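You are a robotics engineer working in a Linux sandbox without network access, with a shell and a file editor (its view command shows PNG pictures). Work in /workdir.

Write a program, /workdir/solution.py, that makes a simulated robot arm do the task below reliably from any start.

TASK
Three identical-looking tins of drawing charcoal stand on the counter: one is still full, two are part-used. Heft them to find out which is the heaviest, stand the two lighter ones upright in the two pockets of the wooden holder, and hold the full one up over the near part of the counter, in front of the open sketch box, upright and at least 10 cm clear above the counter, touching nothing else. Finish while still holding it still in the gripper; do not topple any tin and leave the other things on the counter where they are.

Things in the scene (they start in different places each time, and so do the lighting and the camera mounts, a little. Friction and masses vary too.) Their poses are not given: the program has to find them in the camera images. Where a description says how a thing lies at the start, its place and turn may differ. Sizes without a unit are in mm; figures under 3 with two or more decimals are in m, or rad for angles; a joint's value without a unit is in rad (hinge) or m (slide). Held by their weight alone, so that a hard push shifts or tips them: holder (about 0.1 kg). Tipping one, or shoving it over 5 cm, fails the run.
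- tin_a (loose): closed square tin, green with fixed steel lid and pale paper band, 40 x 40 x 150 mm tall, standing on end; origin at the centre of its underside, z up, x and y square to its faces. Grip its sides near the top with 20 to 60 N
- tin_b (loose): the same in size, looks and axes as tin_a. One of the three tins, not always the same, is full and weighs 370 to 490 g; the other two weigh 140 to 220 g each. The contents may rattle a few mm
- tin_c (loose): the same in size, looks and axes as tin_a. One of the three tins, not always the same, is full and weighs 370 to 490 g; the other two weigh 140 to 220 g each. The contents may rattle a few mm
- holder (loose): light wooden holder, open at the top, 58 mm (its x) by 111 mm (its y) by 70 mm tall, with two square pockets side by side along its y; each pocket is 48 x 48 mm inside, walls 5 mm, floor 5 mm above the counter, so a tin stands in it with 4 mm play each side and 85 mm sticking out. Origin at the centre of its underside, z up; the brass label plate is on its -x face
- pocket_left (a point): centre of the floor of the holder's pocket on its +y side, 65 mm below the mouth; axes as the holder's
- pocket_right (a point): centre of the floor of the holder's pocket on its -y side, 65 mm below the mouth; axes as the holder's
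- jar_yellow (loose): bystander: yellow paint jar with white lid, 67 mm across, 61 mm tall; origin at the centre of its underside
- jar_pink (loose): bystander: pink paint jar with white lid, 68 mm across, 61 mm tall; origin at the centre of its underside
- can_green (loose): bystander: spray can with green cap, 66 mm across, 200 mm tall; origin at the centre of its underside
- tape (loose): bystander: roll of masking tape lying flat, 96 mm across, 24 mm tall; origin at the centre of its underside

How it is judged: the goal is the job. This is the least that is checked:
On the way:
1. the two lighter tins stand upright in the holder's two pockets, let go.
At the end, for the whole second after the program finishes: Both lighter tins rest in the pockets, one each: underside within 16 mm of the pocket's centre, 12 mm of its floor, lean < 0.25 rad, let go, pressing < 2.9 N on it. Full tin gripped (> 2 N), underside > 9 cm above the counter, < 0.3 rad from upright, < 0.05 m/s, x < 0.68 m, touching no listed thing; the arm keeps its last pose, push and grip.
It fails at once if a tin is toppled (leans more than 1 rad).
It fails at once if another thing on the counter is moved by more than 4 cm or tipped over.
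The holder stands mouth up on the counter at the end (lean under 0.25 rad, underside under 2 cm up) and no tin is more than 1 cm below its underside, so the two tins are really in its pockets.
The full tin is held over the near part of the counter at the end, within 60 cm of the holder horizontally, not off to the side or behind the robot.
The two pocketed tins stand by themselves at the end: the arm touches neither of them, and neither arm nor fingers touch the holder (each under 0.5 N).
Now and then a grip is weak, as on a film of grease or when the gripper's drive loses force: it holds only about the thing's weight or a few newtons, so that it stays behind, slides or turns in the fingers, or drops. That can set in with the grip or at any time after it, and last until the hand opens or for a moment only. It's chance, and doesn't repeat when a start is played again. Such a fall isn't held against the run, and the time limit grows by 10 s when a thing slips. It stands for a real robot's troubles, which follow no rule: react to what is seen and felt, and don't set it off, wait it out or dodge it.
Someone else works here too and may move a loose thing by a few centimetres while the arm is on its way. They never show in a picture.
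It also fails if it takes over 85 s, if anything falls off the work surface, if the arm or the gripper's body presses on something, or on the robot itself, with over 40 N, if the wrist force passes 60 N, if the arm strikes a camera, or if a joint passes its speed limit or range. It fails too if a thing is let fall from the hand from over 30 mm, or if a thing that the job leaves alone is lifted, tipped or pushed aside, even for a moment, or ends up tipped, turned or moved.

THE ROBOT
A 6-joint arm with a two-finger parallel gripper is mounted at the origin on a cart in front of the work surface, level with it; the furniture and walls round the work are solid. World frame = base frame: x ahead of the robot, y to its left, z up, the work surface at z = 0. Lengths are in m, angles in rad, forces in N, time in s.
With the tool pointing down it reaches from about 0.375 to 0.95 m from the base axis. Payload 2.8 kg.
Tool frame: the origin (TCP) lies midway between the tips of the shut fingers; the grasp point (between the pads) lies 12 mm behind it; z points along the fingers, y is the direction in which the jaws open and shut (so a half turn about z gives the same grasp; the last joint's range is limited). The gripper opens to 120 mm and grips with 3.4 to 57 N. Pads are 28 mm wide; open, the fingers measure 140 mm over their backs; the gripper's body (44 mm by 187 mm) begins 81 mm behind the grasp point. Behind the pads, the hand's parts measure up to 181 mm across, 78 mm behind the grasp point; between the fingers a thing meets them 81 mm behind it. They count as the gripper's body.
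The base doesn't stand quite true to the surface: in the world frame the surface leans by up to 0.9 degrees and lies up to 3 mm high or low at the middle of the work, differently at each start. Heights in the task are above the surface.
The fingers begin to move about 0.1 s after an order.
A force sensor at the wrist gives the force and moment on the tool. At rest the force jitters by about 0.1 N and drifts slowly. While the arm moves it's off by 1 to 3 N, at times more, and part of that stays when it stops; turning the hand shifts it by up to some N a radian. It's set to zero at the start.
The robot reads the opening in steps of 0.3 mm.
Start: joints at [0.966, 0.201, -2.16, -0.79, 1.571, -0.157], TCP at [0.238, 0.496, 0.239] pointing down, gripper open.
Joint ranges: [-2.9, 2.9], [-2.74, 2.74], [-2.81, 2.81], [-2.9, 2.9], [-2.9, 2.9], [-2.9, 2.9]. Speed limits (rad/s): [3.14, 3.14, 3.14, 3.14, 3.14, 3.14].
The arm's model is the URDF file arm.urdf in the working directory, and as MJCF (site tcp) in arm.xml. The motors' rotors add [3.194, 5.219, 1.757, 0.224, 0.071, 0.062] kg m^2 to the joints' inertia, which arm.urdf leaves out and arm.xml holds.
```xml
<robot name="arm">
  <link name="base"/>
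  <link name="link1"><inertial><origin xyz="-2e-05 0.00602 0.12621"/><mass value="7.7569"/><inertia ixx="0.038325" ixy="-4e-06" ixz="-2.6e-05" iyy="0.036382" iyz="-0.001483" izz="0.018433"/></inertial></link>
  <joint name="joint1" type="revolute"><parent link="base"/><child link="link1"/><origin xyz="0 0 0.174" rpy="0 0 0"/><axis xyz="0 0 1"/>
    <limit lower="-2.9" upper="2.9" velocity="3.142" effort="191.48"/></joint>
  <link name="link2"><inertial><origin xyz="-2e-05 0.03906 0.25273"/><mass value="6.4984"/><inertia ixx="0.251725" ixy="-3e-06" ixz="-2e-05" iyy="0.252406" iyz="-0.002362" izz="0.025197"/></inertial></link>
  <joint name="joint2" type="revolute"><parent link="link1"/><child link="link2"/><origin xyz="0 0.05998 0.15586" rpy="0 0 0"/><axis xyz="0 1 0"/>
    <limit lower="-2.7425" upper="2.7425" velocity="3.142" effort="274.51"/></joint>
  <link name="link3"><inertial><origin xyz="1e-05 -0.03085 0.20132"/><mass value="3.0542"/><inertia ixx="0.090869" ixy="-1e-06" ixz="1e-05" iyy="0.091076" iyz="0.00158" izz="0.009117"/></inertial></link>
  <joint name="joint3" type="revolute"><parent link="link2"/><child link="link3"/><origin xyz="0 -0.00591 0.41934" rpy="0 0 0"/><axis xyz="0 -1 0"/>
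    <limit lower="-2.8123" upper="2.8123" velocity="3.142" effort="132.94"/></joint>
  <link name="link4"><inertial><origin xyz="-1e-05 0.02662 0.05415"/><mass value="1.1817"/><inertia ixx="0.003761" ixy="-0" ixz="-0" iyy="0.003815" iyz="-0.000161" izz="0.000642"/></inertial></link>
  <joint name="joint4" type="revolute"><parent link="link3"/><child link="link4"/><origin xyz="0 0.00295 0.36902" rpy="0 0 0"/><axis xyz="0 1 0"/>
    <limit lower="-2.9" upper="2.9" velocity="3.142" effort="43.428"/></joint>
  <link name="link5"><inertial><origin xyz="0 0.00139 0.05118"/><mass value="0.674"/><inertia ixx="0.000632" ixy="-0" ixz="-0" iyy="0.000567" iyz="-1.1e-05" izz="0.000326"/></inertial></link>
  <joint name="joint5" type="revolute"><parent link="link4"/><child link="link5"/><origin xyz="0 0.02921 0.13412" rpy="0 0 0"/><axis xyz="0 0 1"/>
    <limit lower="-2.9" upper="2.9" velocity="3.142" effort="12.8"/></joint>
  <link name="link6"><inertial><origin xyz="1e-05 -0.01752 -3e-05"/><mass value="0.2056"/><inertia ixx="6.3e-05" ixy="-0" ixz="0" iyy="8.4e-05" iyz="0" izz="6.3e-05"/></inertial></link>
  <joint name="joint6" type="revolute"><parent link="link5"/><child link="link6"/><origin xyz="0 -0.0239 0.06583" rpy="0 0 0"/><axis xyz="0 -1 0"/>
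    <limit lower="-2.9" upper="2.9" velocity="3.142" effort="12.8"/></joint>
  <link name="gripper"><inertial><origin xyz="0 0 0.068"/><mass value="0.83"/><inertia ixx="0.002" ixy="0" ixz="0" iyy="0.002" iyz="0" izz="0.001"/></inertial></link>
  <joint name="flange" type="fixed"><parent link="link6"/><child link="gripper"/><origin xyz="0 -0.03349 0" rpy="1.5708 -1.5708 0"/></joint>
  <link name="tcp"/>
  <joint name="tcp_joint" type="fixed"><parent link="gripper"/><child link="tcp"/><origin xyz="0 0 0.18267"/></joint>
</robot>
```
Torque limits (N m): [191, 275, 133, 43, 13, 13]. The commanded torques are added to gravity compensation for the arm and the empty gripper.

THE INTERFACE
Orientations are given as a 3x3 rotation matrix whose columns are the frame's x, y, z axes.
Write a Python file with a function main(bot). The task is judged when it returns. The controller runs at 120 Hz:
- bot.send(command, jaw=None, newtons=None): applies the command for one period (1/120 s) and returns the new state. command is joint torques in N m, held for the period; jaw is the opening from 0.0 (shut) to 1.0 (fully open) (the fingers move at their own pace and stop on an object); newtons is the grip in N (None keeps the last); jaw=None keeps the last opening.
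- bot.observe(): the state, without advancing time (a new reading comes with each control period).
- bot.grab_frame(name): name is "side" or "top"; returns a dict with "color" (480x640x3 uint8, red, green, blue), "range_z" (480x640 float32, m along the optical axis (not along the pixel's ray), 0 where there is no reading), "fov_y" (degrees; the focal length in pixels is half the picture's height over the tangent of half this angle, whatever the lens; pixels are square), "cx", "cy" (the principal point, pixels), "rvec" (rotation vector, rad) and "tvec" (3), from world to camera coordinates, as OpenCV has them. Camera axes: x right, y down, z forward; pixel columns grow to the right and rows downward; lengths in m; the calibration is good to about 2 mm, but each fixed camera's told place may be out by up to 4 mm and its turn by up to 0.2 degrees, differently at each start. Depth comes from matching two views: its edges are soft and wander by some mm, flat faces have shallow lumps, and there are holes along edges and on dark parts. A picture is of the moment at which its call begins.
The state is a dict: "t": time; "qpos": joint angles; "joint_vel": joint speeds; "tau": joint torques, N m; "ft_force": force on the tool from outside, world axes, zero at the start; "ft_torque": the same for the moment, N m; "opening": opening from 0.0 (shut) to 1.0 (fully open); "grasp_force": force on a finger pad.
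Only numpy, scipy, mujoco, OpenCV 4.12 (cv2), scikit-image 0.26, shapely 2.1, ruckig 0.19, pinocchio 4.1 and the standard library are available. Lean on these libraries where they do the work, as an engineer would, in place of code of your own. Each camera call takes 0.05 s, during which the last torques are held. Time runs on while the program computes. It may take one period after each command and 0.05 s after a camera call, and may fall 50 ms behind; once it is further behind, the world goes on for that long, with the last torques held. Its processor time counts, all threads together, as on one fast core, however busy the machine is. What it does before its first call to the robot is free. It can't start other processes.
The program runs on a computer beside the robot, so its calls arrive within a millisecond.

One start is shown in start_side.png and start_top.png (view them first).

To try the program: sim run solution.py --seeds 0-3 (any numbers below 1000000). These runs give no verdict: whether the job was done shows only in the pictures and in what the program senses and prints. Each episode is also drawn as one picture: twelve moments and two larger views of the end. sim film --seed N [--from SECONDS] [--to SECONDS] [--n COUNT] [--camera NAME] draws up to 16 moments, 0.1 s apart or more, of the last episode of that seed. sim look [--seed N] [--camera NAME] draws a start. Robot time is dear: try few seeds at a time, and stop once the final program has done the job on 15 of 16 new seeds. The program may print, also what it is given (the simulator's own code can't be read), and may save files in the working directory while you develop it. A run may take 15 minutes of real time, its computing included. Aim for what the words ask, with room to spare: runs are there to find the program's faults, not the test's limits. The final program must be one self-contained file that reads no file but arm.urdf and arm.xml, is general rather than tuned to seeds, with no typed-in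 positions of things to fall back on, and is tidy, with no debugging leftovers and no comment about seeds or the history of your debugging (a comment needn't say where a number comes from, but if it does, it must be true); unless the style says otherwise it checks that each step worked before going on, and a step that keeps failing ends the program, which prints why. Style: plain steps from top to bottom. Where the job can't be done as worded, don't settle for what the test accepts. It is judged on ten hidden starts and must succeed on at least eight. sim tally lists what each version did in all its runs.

```bash
cd /workdir; ls -la; cat arm.xml; sim --help; nproc
```

View /workdir/start_side.png

View /workdir/start_top.png

```text
total 976
drwxr-xr-x  3 agent agent   4096 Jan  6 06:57 .
drwxr-xr-x 23 root  root    4096 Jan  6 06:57 ..
-rw-r--r--  1 agent agent   3051 Jan  1  1970 arm.urdf
-rw-r--r--  1 agent agent   2091 Jan  1  1970 arm.xml
drwxr-xr-x  2 agent agent   4096 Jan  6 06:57 pics
-rw-r--r--  1 agent agent 505213 Jan  1  1970 start_side.png
-rw-r--r--  1 agent agent 467064 Jan  1  1970 start_top.png
<mujoco model="arm">
  <compiler angle="radian" eulerseq="XYZ"/>
  <worldbody>
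    <body name="link1" pos="0 0 0.174" euler="0 0 0">
      <joint name="joint1" axis="0 0 1" range="-2.9 2.9" armature="3.19"/>
      <inertial pos="-2e-05 0.00602 0.12621" mass="7.7569" fullinertia="0.038325 0.036382 0.018433 -4e-06 -2.6e-05 -0.001483"/>
      <body name="link2" pos="0 0.05998 0.15586" euler="0 0 0">
        <joint name="joint2" axis="0 1 0" range="-2.7425 2.7425" armature="5.22"/>
        <inertial pos="-2e-05 0.03906 0.25273" mass="6.4984" fullinertia="0.251725 0.252406 0.025197 -3e-06 -2e-05 -0.002362"/>
        <body name="link3" pos="0 -0.00591 0.41934" euler="0 0 0">
          <joint name="joint3" axis="0 -1 0" range="-2.8123 2.8123" armature="1.76"/>
          <inertial pos="1e-05 -0.03085 0.20132" mass="3.0542" fullinertia="0.090869 0.091076 0.009117 -1e-06 1e-05 0.00158"/>
          <body name="link4" pos="0 0.00295 0.36902" euler="0 0 0">
            <joint name="joint4" axis="0 1 0" range="-2.9 2.9" armature="0.224"/>
            <inertial pos="-1e-05 0.02662 0.05415" mass="1.1817" fullinertia="0.003761 0.003815 0.000642 -0 -0 -0.000161"/>
            <body name="link5" pos="0 0.02921 0.13412" euler="0 0 0">
              <joint name="joint5" axis="0 0 1" range="-2.9 2.9" armature="0.0714"/>
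              <inertial pos="0 0.00139 0.05118" mass="0.674" fullinertia="0.000632 0.000567 0.000326 -0 -0 -1.1e-05"/>
              <body name="link6" pos="0 -0.0239 0.06583" euler="0 0 0">
                <joint name="joint6" axis="0 -1 0" range="-2.9 2.9" armature="0.0624"/>
                <inertial pos="1e-05 -0.01752 -3e-05" mass="0.2056" fullinertia="6.3e-05 8.4e-05 6.3e-05 -0 0 0"/>
                <body name="gripper" pos="0 -0.03349 0" euler="1.5708 -1.5708 0">
                  <inertial pos="0 0 0.068" mass="0.83" diaginertia="0.002 0.002 0.001"/>
                  <site name="tcp" pos="0 0 0.18267"/>
                </body>
              </body>
            </body>
          </body>
        </body>
      </body>
    </body>
  </worldbody>
</mujoco>usage: sim [-h] {run,look,film,tally} ...

positional arguments:
  {run,look,film,tally}

options:
  -h, --help            show this help message and exit
4
```

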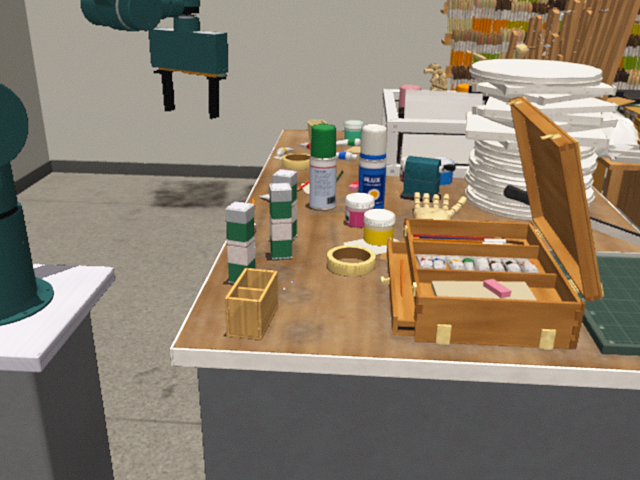

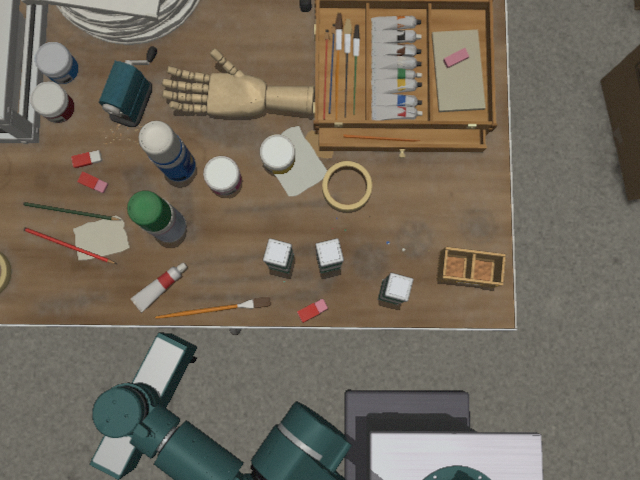

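```bash
cd /workdir; sim run --help; sim look --help; sim film --help; for s in 1 2 3 4 5 6; do sim look --seed $s --camera top; done; ls pics
```

```bash
cd /workdir; mkdir -p data; cat > grab.py <<'E'
import numpy as np, pickle, time, os
def main(bot):
    s=bot.observe(); print(s)
    fr=[{n:bot.grab_frame(n) for n in ('top','side')} for _ in range(2)]
    for n in ('top','side'): print({k:v for k,v in fr[0][n].items() if k not in('color','range_z')})
    print(bot.observe())
    pickle.dump(fr,open('data/f_%d.pkl'%(time.time()*1000),'wb'))
E
sim run grab.py --seeds 0-3; ls data
```

```text
usage: sim run [-h] [--seeds SEEDS] [--film] program

positional arguments:
  program

options:
  -h, --help     show this help message and exit
  --seeds SEEDS
  --film
usage: sim look [-h] [--seed SEED] [--camera CAMERA]

options:
  -h, --help       show this help message and exit
  --seed SEED
  --camera CAMERA
usage: sim film [-h] [--seed SEED] [--from START] [--to STOP] [--n N]
                [--camera CAMERA]

options:
  -h, --help       show this help message and exit
  --seed SEED
  --from START
  --to STOP
  --n N
  --camera CAMERA
picture: /workdir/pics/look_1.png
picture: /workdir/pics/look_2.png
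picture: /workdir/pics/look_3.png
picture: /workdir/pics/look_4.png
picture: /workdir/pics/look_5.png
picture: /workdir/pics/look_6.png
look_1.png
look_2.png
look_3.png
look_4.png
look_5.png
look_6.png
```

```text
seed 0: ran (1.5 s)
  peaks (forces smoothed over 0.04 s; joint_speed as a share of its limit): {'wrist_N': 0.56, 'joint_speed': 0.01}
  printed:
    {'t': 0.0, 'qpos': array([ 0.9656122 ,  0.20546037, -2.16643873, -0.78626846,  1.57083034,
           -0.15744152]), 'joint_vel': array([ 0.00188579, -0.00109028, -0.00380815, -0.00157914, -0.00313919,
           -0.00012465]), 'tau': array([-4.36045129e-02, -2.34725721e+01,  1.48388765e+01, -3.58877127e+00,
           -9.05051159e-03,  7.47695211e-03]), 'ft_force': array([0., 0., 0.]), 'ft_torque': array([-5.58619361e-05, -7.85995288e-04,  4.75456724e-04]), 'grasp_force': 0.0, 'opening': 1.0005163224516989}
    {'fov_y': 37.64041651905776, 'cx': 321.8665065012405, 'cy': 229.7267648236468, 'rvec': array([ 2.14280572, -2.13514369,  0.15710441]), 'tvec': array([0.27349684, 0.5542127 , 1.26924039])}
    {'fov_y': 41.014973848149154, 'cx': 317.9124344128802, 'cy': 240.04823849817444, 'rvec': array([ 1.93793526,  0.03075785, -0.04951195]), 'tvec': array([-0.54576993,  0.13345707,  1.1160472 ])}
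    {'t': 0.2, 'qpos': array([ 0.96563765,  0.20566043, -2.1667207 , -0.78609413,  1.57082168,
           -0.15739728]), 'joint_vel': array([ 0.00156545,  0.00072593,  0.00057018, -0.00052105, -0.00033863,
            0.00183587]), 'tau': array([-5.71350068e-02, -2.38142656e+01,  1.52936636e+01, -3.86956465e+00,
           -1.47110616e-02,  6.76831585e-03]), 'ft_force': array([-0.28333636, -0.00809115, -0.42550282]), 'ft_torque': array([-0.01343243,  0.01052022,  0.01015739]), 'grasp_force': 0.0, 'opening': 1.0005163224516989}
seed 1: ran (1.5 s)
  peaks (forces smoothed over 0.04 s; joint_speed as a share of its limit): {'wrist_N': 0.57, 'joint_speed': 0.01}
  printed:
    {'t': 0.0, 'qpos': array([ 0.96570441,  0.20540299, -2.16653721, -0.78627402,  1.57085932,
           -0.15739071]), 'joint_vel': array([-0.00070796,  0.00073803, -0.00325435, -0.00017564,  0.00407861,
            0.00314909]), 'tau': array([-2.94747338e-01, -2.31322191e+01,  1.50189821e+01, -3.59837388e+00,
            6.54788283e-03,  1.74117136e-02]), 'ft_force': array([0., 0., 0.]), 'ft_torque': array([0.00911013, 0.00607307, 0.0034328 ]), 'grasp_force': 0.0, 'opening': 1.0005163224516989}
    {'fov_y': 37.64041651905776, 'cx': 321.8665065012405, 'cy': 229.7267648236468, 'rvec': array([ 2.14478796, -2.18544718,  0.13414108]), 'tvec': array([0.2659476 , 0.51923512, 1.28715011])}
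    {'fov_y': 41.014973848149154, 'cx': 317.9124344128802, 'cy': 240.04823849817444, 'rvec': array([ 1.97840253,  0.04821215, -0.06367239]), 'tvec': array([-0.55029154,  0.11684263,  1.13462821])}
    {'t': 0.2, 'qpos': array([ 0.96568991,  0.20554175, -2.16677599, -0.78606531,  1.57084039,
           -0.15739239]), 'joint_vel': array([-0.001071  ,  0.0002623 ,  0.00195888,  0.00128947, -0.00034862,
           -0.00130793]), 'tau': array([-3.29240144e-01, -2.34559664e+01,  1.54491426e+01, -3.90251663e+00,
            2.51186949e-03, -5.97747799e-03]), 'ft_force': array([-0.09809868, -0.08711148, -0.40330009]), 'ft_torque': array([-0.01428288, -0.00038791,  0.0034388 ]), 'grasp_force': 0.0, 'opening': 1.0005163224516989}
seed 2: ran (1.5 s)
  peaks (forces smoothed over 0.04 s; joint_speed as a share of its limit): {'wrist_N': 0.54, 'joint_speed': 0.01}
  printed:
    {'t': 0.0, 'qpos': array([ 0.9656395 ,  0.20549561, -2.16643421, -0.78627353,  1.57080909,
           -0.15737532]), 'joint_vel': array([-0.00117549, -0.00160354,  0.00233225,  0.00133613,  0.00226044,
           -0.00288101]), 'tau': array([ 1.87520313e-02, -2.35973087e+01,  1.47939214e+01, -3.58621403e+00,
           -6.06657641e-03, -1.34816075e-02]), 'ft_force': array([0., 0., 0.]), 'ft_torque': array([-0.00013985,  0.0013235 ,  0.00099805]), 'grasp_force': 0.0, 'opening': 1.0005163224516989}
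    {'fov_y': 37.64041651905776, 'cx': 321.8665065012405, 'cy': 229.7267648236468, 'rvec': array([ 2.10392781, -2.168248  ,  0.14513853]), 'tvec': array([0.27865154, 0.52814204, 1.29110188])}
    {'fov_y': 41.014973848149154, 'cx': 317.9124344128802, 'cy': 240.04823849817444, 'rvec': array([ 1.93429395,  0.04074165, -0.0468825 ]), 'tvec': array([-0.56374037,  0.14303254,  1.12475076])}
    {'t': 0.2, 'qpos': array([ 0.96560467,  0.20565162, -2.16670759, -0.78604911,  1.57080782,
           -0.15736971]), 'joint_vel': array([-0.00269373, -0.0005999 , -0.00058481, -0.00264837, -0.00135691,
            0.00349971]), 'tau': array([ 3.75591154e-03, -2.39564090e+01,  1.52153139e+01, -3.88057590e+00,
           -1.94933725e-02,  2.22108588e-02]), 'ft_force': array([-0.21660413, -0.20743298, -0.50511817]), 'ft_torque': array([-0.01999129,  0.00444199, -0.00074453]), 'grasp_force': 0.0, 'opening': 1.0005163224516989}
seed 3: ran (1.5 s)
  peaks (forces smoothed over 0.04 s; joint_speed as a share of its limit): {'wrist_N': 0.54, 'joint_speed': 0.01}
  printed:
    {'t': 0.0, 'qpos': array([ 0.96552355,  0.20550148, -2.16644166, -0.78627696,  1.57078924,
           -0.15740077]), 'joint_vel': array([-0.00179309,  0.00195067,  0.00035831,  0.00208018, -0.00075331,
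           -0.00200072]), 'tau': array([ 3.42638880e-01, -2.36717442e+01,  1.47623939e+01, -3.56384080e+00,
            1.71483448e-02, -2.68154802e-03]), 'ft_force': array([0., 0., 0.]), 'ft_torque': array([-0.0071719 ,  0.00112332,  0.00546732]), 'grasp_force': 0.0, 'opening': 1.0005163224516989}
    {'fov_y': 37.64041651905776, 'cx': 321.8665065012405, 'cy': 229.7267648236468, 'rvec': array([ 2.12487484, -2.15294014,  0.15174895]), 'tvec': array([0.27123655, 0.53047007, 1.28369433])}
    {'fov_y': 41.014973848149154, 'cx': 317.9124344128802, 'cy': 240.04823849817444, 'rvec': array([1.95711893, 0.07670234, 0.00609506]), 'tvec': array([-0.56293755,  0.09077363,  1.11628101])}
    {'t': 0.2, 'qpos': array([ 0.96551978,  0.20567878, -2.16670299, -0.78609123,  1.57074594,
           -0.15740398]), 'joint_vel': array([-0.00035734,  0.00235826, -0.0014244 ,  0.00217167,  0.00190063,
           -0.00331891]), 'tau': array([ 3.40688254e-01, -2.39639526e+01,  1.51871519e+01, -3.87110091e+00,
            6.23352446e-03,  2.06012909e-02]), 'ft_force': array([-0.13109173, -0.25937603, -0.16467657]), 'ft_torque': array([-0.00144531,  0.01585636,  0.00171512]), 'grasp_force': 0.0, 'opening': 1.0005163224516989}
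4 run
f_1799218695942.pkl
f_1799218696338.pkl
f_1799218696743.pkl
f_1799218696828.pkl
```

```bash
cd /workdir; sim run grab.py --seeds 4-15 >/dev/null; cat > viz.py <<'E'
import numpy as np,cv2,pickle,glob
fs=sorted(glob.glob('data/f_*.pkl'))
ims=[pickle.load(open(f,'rb'))[0]['top']['color'][60:380,100:580,::-1] for f in fs]
cv2.imwrite('m.png',np.vstack([np.hstack(ims[i*4:i*4+4]) for i in range(4)]))
ims=[pickle.load(open(f,'rb'))[0]['side']['color'][100:400,120:520,::-1] for f in fs]
cv2.imwrite('m2.png',np.vstack([np.hstack(ims[i*4:i*4+4]) for i in range(4)]))
fr=pickle.load(open(fs[0],'rb'))[0]
o=[]
for n in ('top','side'):
    f=fr[n];R=cv2.Rodrigues(f['rvec'])[0];d=f['range_z'];F=240/np.tan(np.radians(f['fov_y']/2))
    v,u=np.mgrid[:480,:640];P=(np.stack([(u-f['cx'])/F*d,(v-f['cy'])/F*d,d],-1)-f['tvec'])@R
    print(-R.T@f['tvec'])
    h=cv2.applyColorMap(np.clip((P[...,2]+.02)/.2*255,0,255).astype('u1'),cv2.COLORMAP_TURBO);h[d==0]=0
    sl=np.s_[170:350,240:540] if n=='top' else np.s_[160:340,150:450]
    o.append(np.hstack([cv2.resize(x[sl],None,fx=3,fy=3,interpolation=0) for x in (f['color'][...,::-1],h)]))
cv2.imwrite('d.png',np.vstack(o))
E
python3 viz.py
```

View /workdir/m.png

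View /workdir/m2.png

View /workdir/d.png

```text
[0.33614266 0.24588606 1.36017385]
[ 0.62117134 -0.96978831  0.52629135]
```

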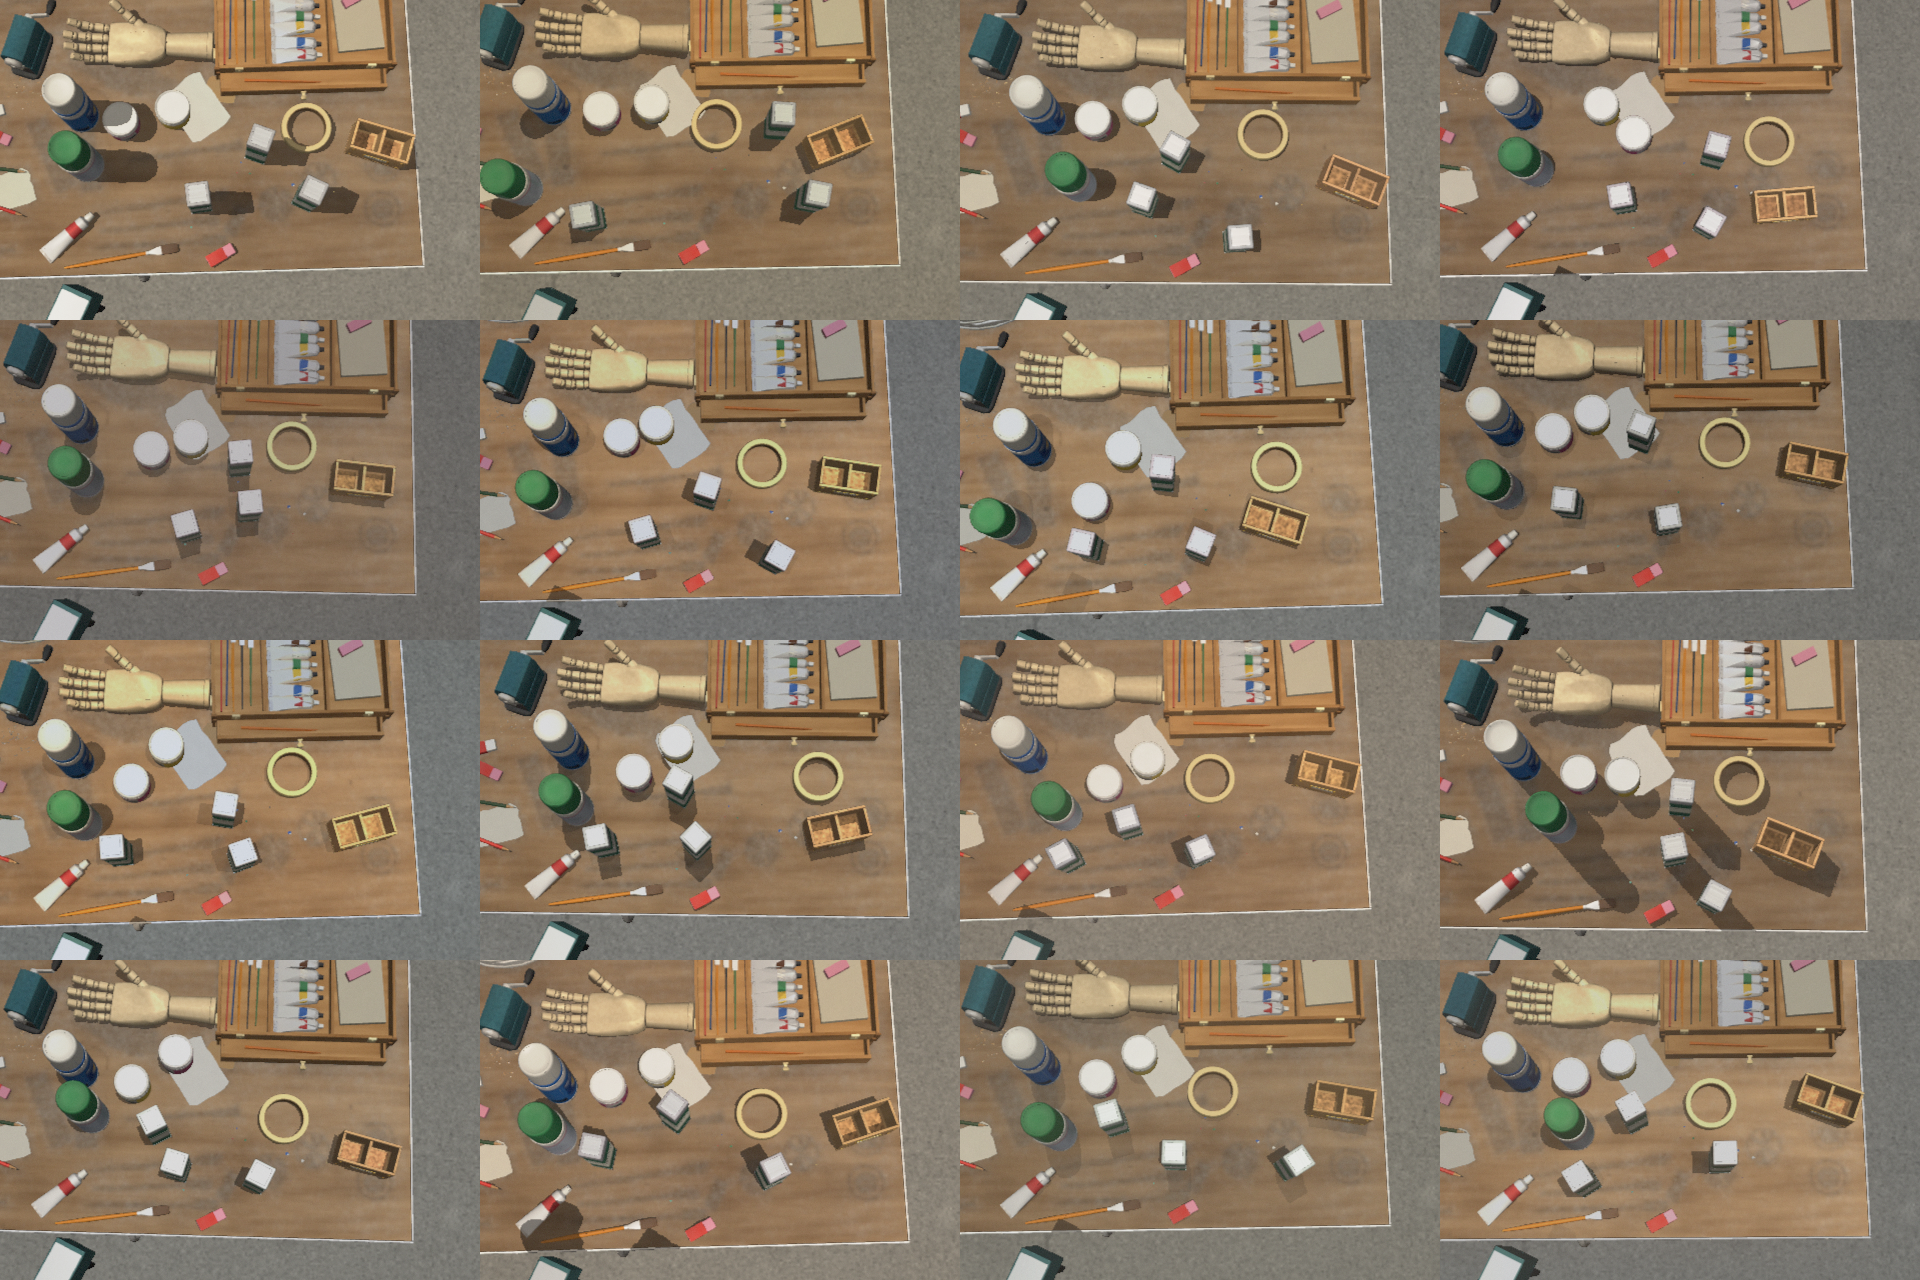

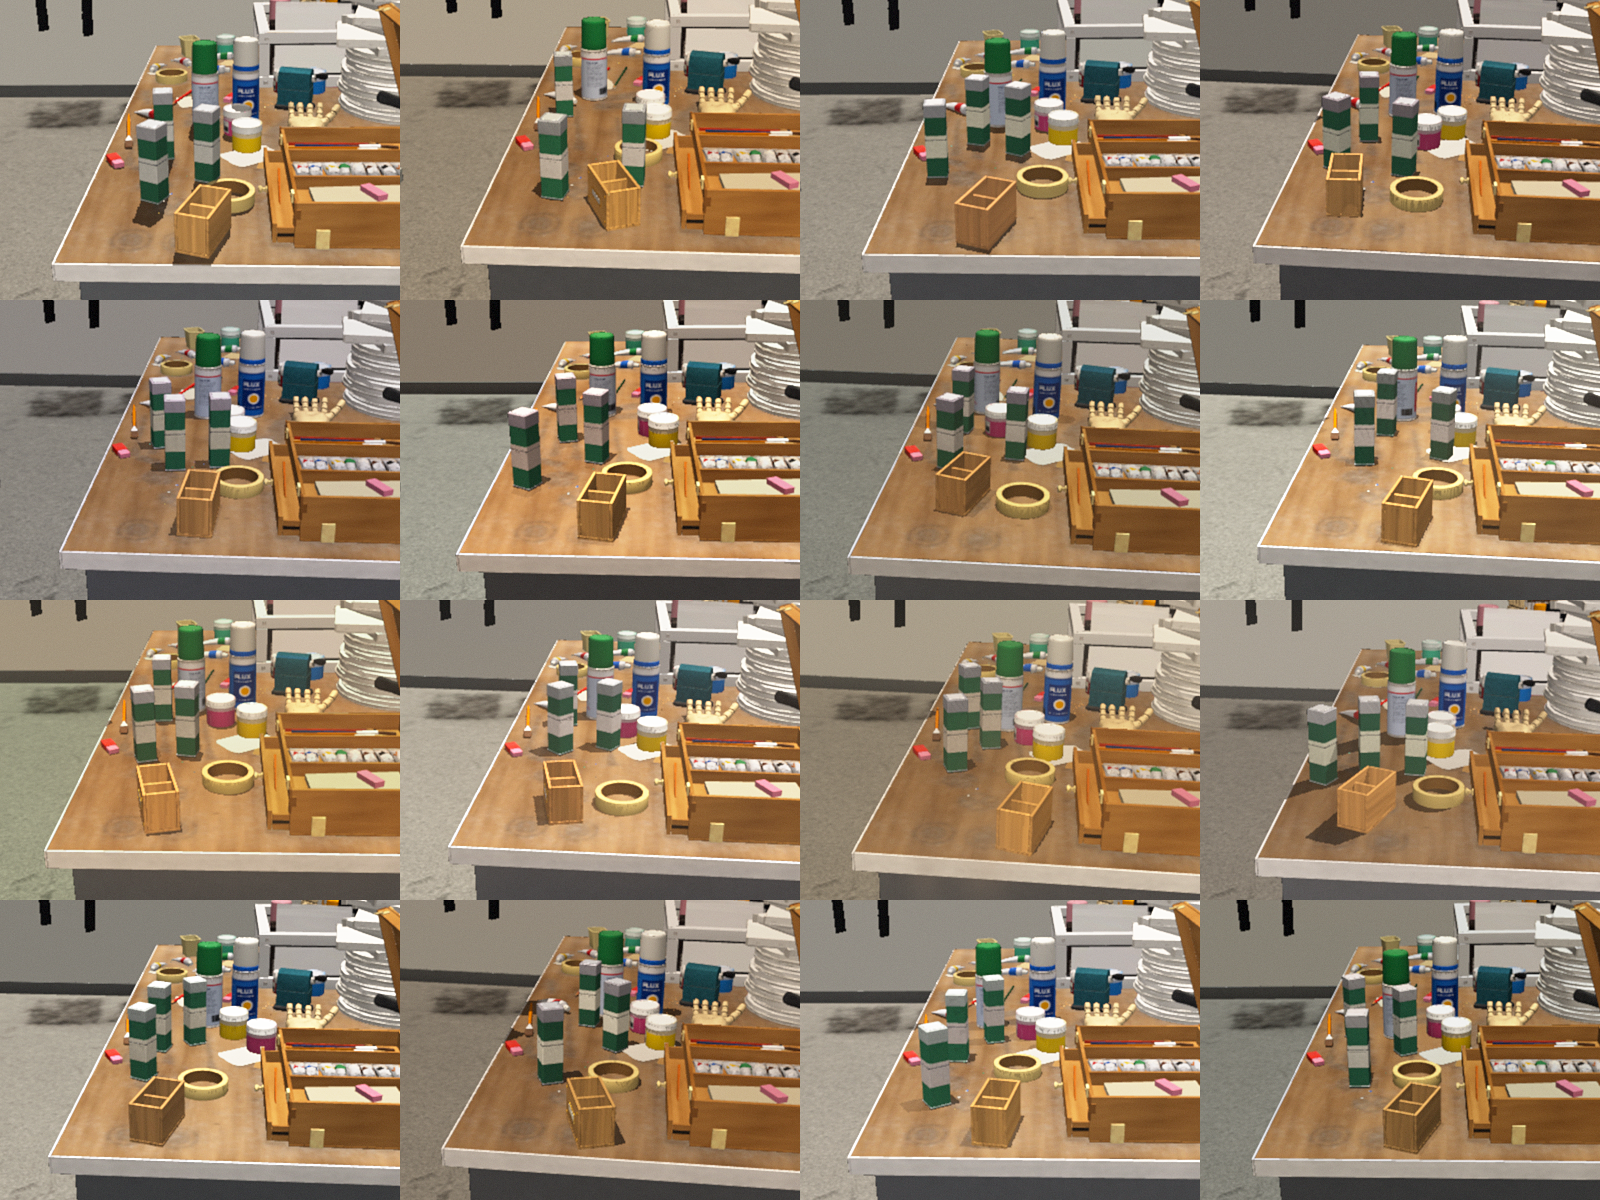

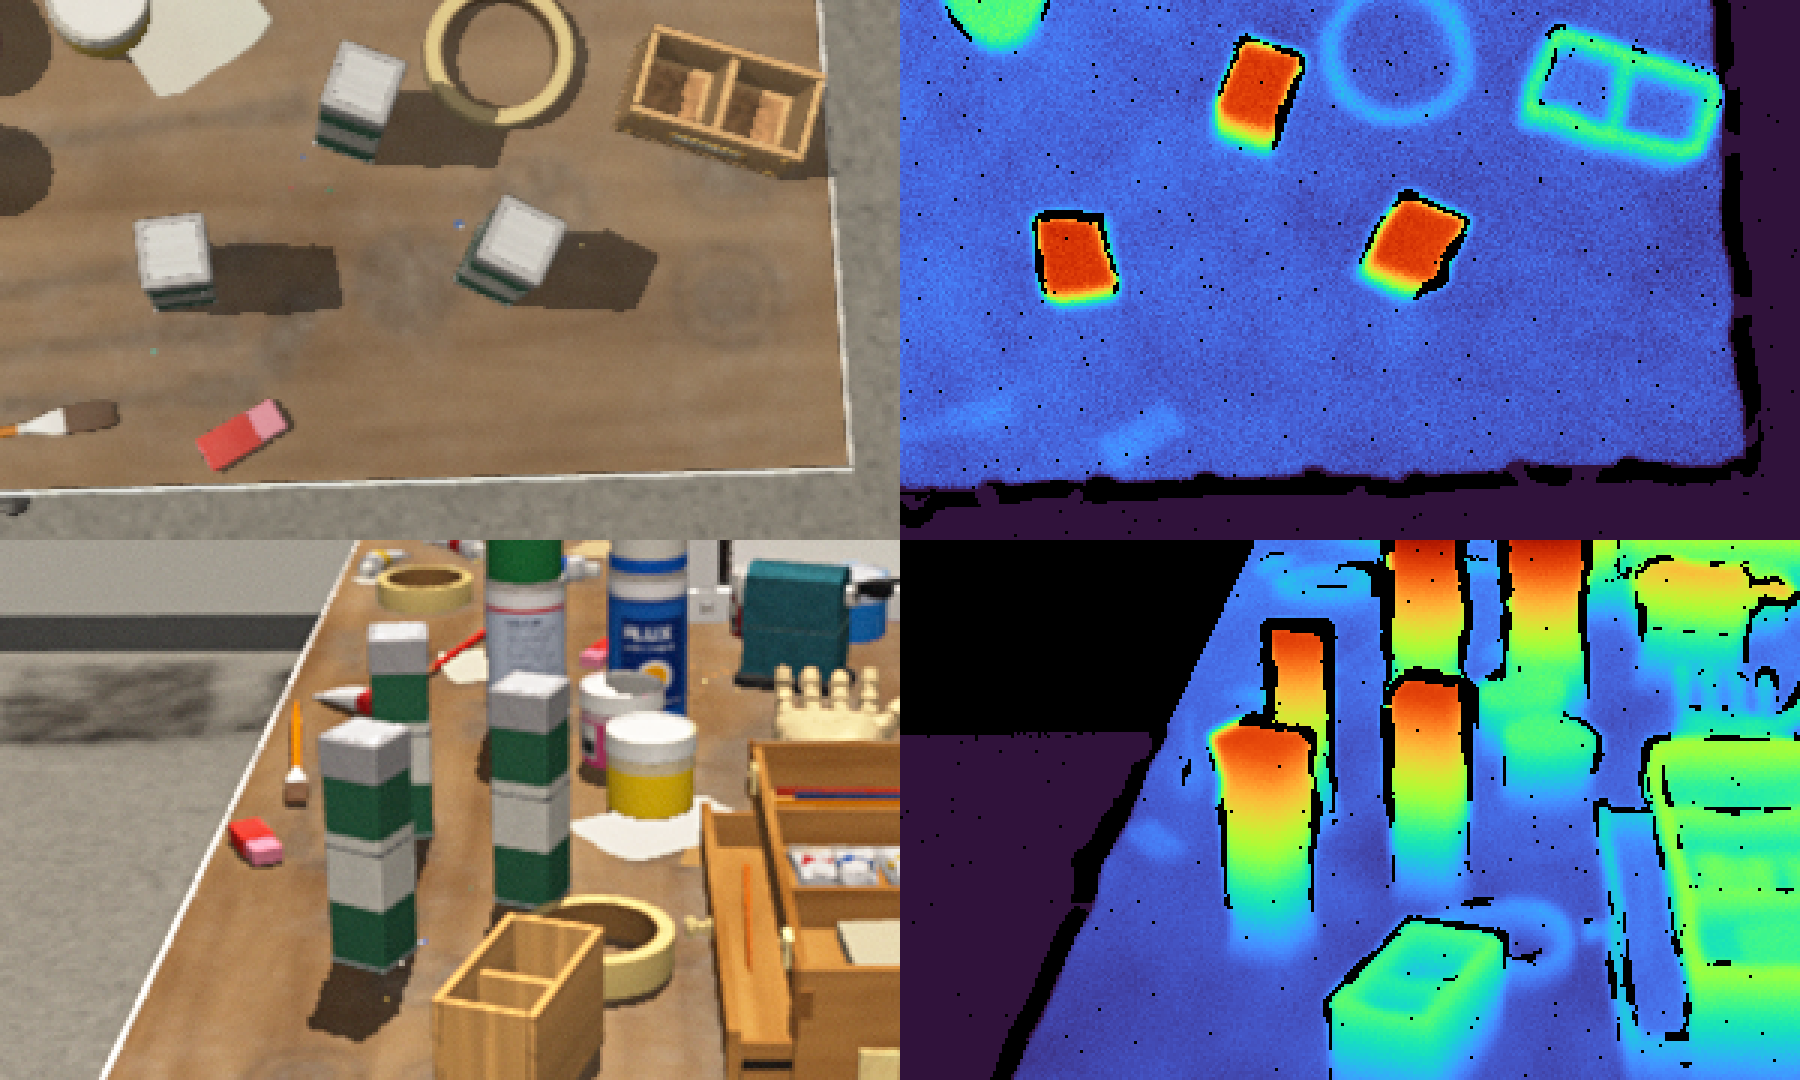

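```bash
cd /workdir; cat > per.py <<'E'
import cv2
import numpy as np
from scipy import ndimage, optimize
from scipy.spatial.transform import Rotation

TIN_W, TIN_H = 0.040, 0.150
HOLDER_X, HOLDER_Y, HOLDER_H, WALL, POCKET = 0.058, 0.111, 0.070, 0.005, 0.048

class View:
    def __init__(self, frame, rot=np.eye(3), origin=np.zeros(3)):
        world_to_cam = cv2.Rodrigues(np.asarray(frame["rvec"], float))[0]
        self.R = world_to_cam @ rot
        self.t = world_to_cam @ origin + frame["tvec"]
        self.eye = -self.R.T @ self.t
        self.f = 240 / np.tan(np.radians(frame["fov_y"]) / 2)
        self.c = np.array([frame["cx"], frame["cy"]])
        self.color, self.depth = frame["color"], frame["range_z"]
    def project(self, p):
        q = p @ self.R.T + self.t
        return q[..., :2] / q[..., 2:] * self.f + self.c
    def cloud(self):
        v, u = np.mgrid[:480, :640].astype(np.float32)
        d = np.where(self.depth > 0, self.depth, np.nan)
        q = np.stack([(u - self.c[0]) / self.f * d, (v - self.c[1]) / self.f * d, d], -1)
        return (q - self.t) @ self.R
def plane(view):
    p=view.cloud()[::3,::3].reshape(-1,3)
    p=p[(abs(p[:,2])<.03)&(p[:,0]>.3)&(p[:,0]<.8)&(abs(p[:,1])<.6)]
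    A=np.c_[p[:,:2],np.ones(len(p))]; k=np.array([0,0,np.median(p[:,2])])
    for tol in (.012,.008,.005,.004,.004):
        m=abs(A@k-p[:,2])<tol; k=np.linalg.lstsq(A[m],p[m,2],rcond=None)[0]
    n=np.array([-k[0],-k[1],1]);n/=np.linalg.norm(n)
    return Rotation.align_vectors([n],[[0,0,1]])[0].as_matrix(),np.array([0,0,k[2]]),k
E
cat > t1.py <<'E'
from per import *
import pickle,glob
fs=sorted(glob.glob('data/f_*.pkl'));T=[];H=[]
for f in fs:
    fr=pickle.load(open(f,'rb'))
    R,o,k=plane(View(fr[0]['top']));_,_,k2=plane(View(fr[0]['side']))
    print(np.round(np.r_[np.degrees(k[:2]),k@[.55,.1,1]*1e3,np.degrees(k2[:2]),k2@[.55,.1,1]*1e3],2), np.median(abs(fr[0]['top']['range_z']-fr[1]['top']['range_z'])))
    v=View(fr[0]['top'],R,o);P=v.cloud()
    for lo,hi,L in((.135,.165,T),(.045,.08,H)):
        m=(P[...,2]>lo)&(P[...,2]<hi)&(P[...,0]>.3)&(P[...,0]<.7)&(P[...,1]<.45)
        lab,n=ndimage.label(m)
        for i in range(1,n+1):
            p=P[lab==i]
            if len(p)<250: continue
            c=p.mean(0)
            if L is H and c[1]>0.03 or L is H and c[0]>.66: continue
            print('   ',len(p),c.round(3),np.percentile(p[:,2],[50,90]).round(4))
            u=v.project(c).astype(int); r=22 if L is T else 44
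            L.append(cv2.resize(v.color[u[1]-r:u[1]+r,u[0]-r:u[0]+r,::-1],(176,176) if L is T else (352,352),interpolation=0))
def grid(L,w):
    L=L+[L[0]*0]*(-len(L)%w);return np.vstack([np.hstack(L[i:i+w]) for i in range(0,len(L),w)])
cv2.imwrite('m.png',grid(T,10));cv2.imwrite('m2.png',grid(H,5))
E
python3 t1.py
```

View /workdir/m.png

View /workdir/m2.png

```text
[ 0.32  0.61  1.65  0.47  0.9  -1.62] 0.0038018227
    411 [0.574 0.197 0.146] [0.1469 0.1507]
    444 [0.481 0.109 0.148] [0.1489 0.1527]
    413 [0.478 0.307 0.148] [0.1489 0.1526]
    808 [ 0.579 -0.036  0.055] [0.0551 0.0607]
[-0.63  0.04 -2.38 -0.76 -0.08 -2.3 ] 0.0037930012
    474 [0.604 0.12  0.146] [0.1467 0.1503]
    478 [0.464 0.063 0.147] [0.1478 0.1514]
    660 [0.57  0.005 0.054] [0.0534 0.0605]
[ 0.1   0.5   2.6  -0.18  0.56 -0.19] 0.0037554502
    506 [0.578 0.29  0.148] [0.1484 0.1522]
    505 [0.492 0.344 0.15 ] [0.151  0.1543]
    451 [0.424 0.179 0.149] [0.1507 0.1544]
    807 [ 0.535 -0.043  0.054] [0.0546 0.0611]
[ 0.83  0.07  0.1   0.79  0.34 -7.81] 0.0037791133
    508 [0.563 0.169 0.149] [0.15  0.154]
    378 [0.476 0.335 0.149] [0.1495 0.1536]
    412 [0.431 0.182 0.148] [0.1491 0.1533]
[-0.46  0.14  3.25 -0.47  0.25  0.85] 0.0038788915
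    460 [0.582 0.224 0.147] [0.1476 0.1517]
    403 [0.494 0.205 0.148] [0.1491 0.1527]
    422 [0.455 0.317 0.148] [0.1492 0.1529]
    807 [ 0.558 -0.015  0.054] [0.0544 0.0607]
[ 0.12  0.72 -2.28 -0.04  0.84  0.35] 0.003837347
    395 [0.533 0.254 0.147] [0.1479 0.1516]
    411 [0.46  0.366 0.148] [0.1493 0.1528]
    473 [0.41  0.132 0.148] [0.1489 0.1526]
    834 [ 0.563 -0.019  0.054] [0.0547 0.0609]
[-0.63 -0.16 -2.34 -0.52  0.03  0.58] 0.0037891865
    505 [0.582 0.289 0.148] [0.1494 0.1531]
    489 [0.452 0.227 0.148] [0.1487 0.1522]
    516 [0.459 0.426 0.149] [0.1498 0.1534]
[ 0.79  0.7   1.    0.48  0.74 -1.15] 0.0037252903
    465 [0.629 0.278 0.147] [0.1476 0.1516]
    435 [0.503 0.41  0.148] [0.1487 0.1523]
    478 [0.471 0.236 0.148] [0.1491 0.1525]
    775 [ 0.575 -0.042  0.054] [0.0543 0.0605]
[-0.22  0.02  1.25 -0.3  -0.2  -1.15] 0.0038050413
    424 [0.537 0.25  0.147] [0.1486 0.1521]
    279 [0.469 0.439 0.147] [0.1479 0.152 ]
    399 [0.455 0.224 0.147] [0.1476 0.1515]
    642 [ 0.506 -0.007  0.053] [0.0522 0.0591]
[-0.41 -0.29  0.8  -0.55  0.   -1.18] 0.0037961006
    372 [0.576 0.321 0.146] [0.147  0.1509]
    444 [0.478 0.286 0.148] [0.1491 0.1531]
    647 [0.512 0.021 0.053] [0.0529 0.0594]
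[-0.48  0.5   3.12 -0.45  0.45  1.87] 0.0038893223
    417 [0.511 0.345 0.148] [0.1487 0.1528]
    412 [0.455 0.216 0.147] [0.148  0.1518]
    768 [ 0.599 -0.036  0.054] [0.054  0.0602]
[ 0.29 -0.38 -4.13  0.22 -0.1   1.04] 0.0037332773
    443 [0.569 0.23  0.148] [0.1493 0.1531]
    474 [0.475 0.245 0.149] [0.1496 0.1531]
    445 [0.393 0.176 0.149] [0.1499 0.154 ]
[ 0.66 -0.34 -0.8   0.68 -0.39 -0.25] 0.0038930178
    415 [0.54  0.38  0.147] [0.1481 0.1522]
    453 [0.468 0.338 0.148] [0.1493 0.1534]
    466 [0.45  0.188 0.149] [0.1501 0.154 ]
    754 [ 0.503 -0.023  0.054] [0.0543 0.0612]
[ 0.44 -0.27 -1.22  0.51 -0.28 -3.23] 0.0037347078
    478 [0.58  0.317 0.148] [0.1494 0.1536]
    479 [0.467 0.145 0.148] [0.1487 0.1524]
    753 [ 0.561 -0.034  0.054] [0.0536 0.0613]
[-0.32  0.23 -0.78 -0.71  0.22  2.27] 0.0037494898
    432 [0.545 0.392 0.148] [0.1487 0.1523]
    464 [0.473 0.281 0.149] [0.1502 0.154 ]
    479 [0.457 0.073 0.149] [0.1498 0.1534]
    804 [ 0.572 -0.032  0.055] [0.0554 0.0614]
[ 0.14  0.68 -1.12  0.15  0.78 -6.2 ] 0.0036950111
    414 [0.561 0.322 0.147] [0.1483 0.1521]
    478 [0.481 0.163 0.148] [0.1484 0.1519]
    469 [0.444 0.412 0.147] [0.1479 0.1515]
    829 [ 0.591 -0.037  0.054] [0.0544 0.0608]
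```

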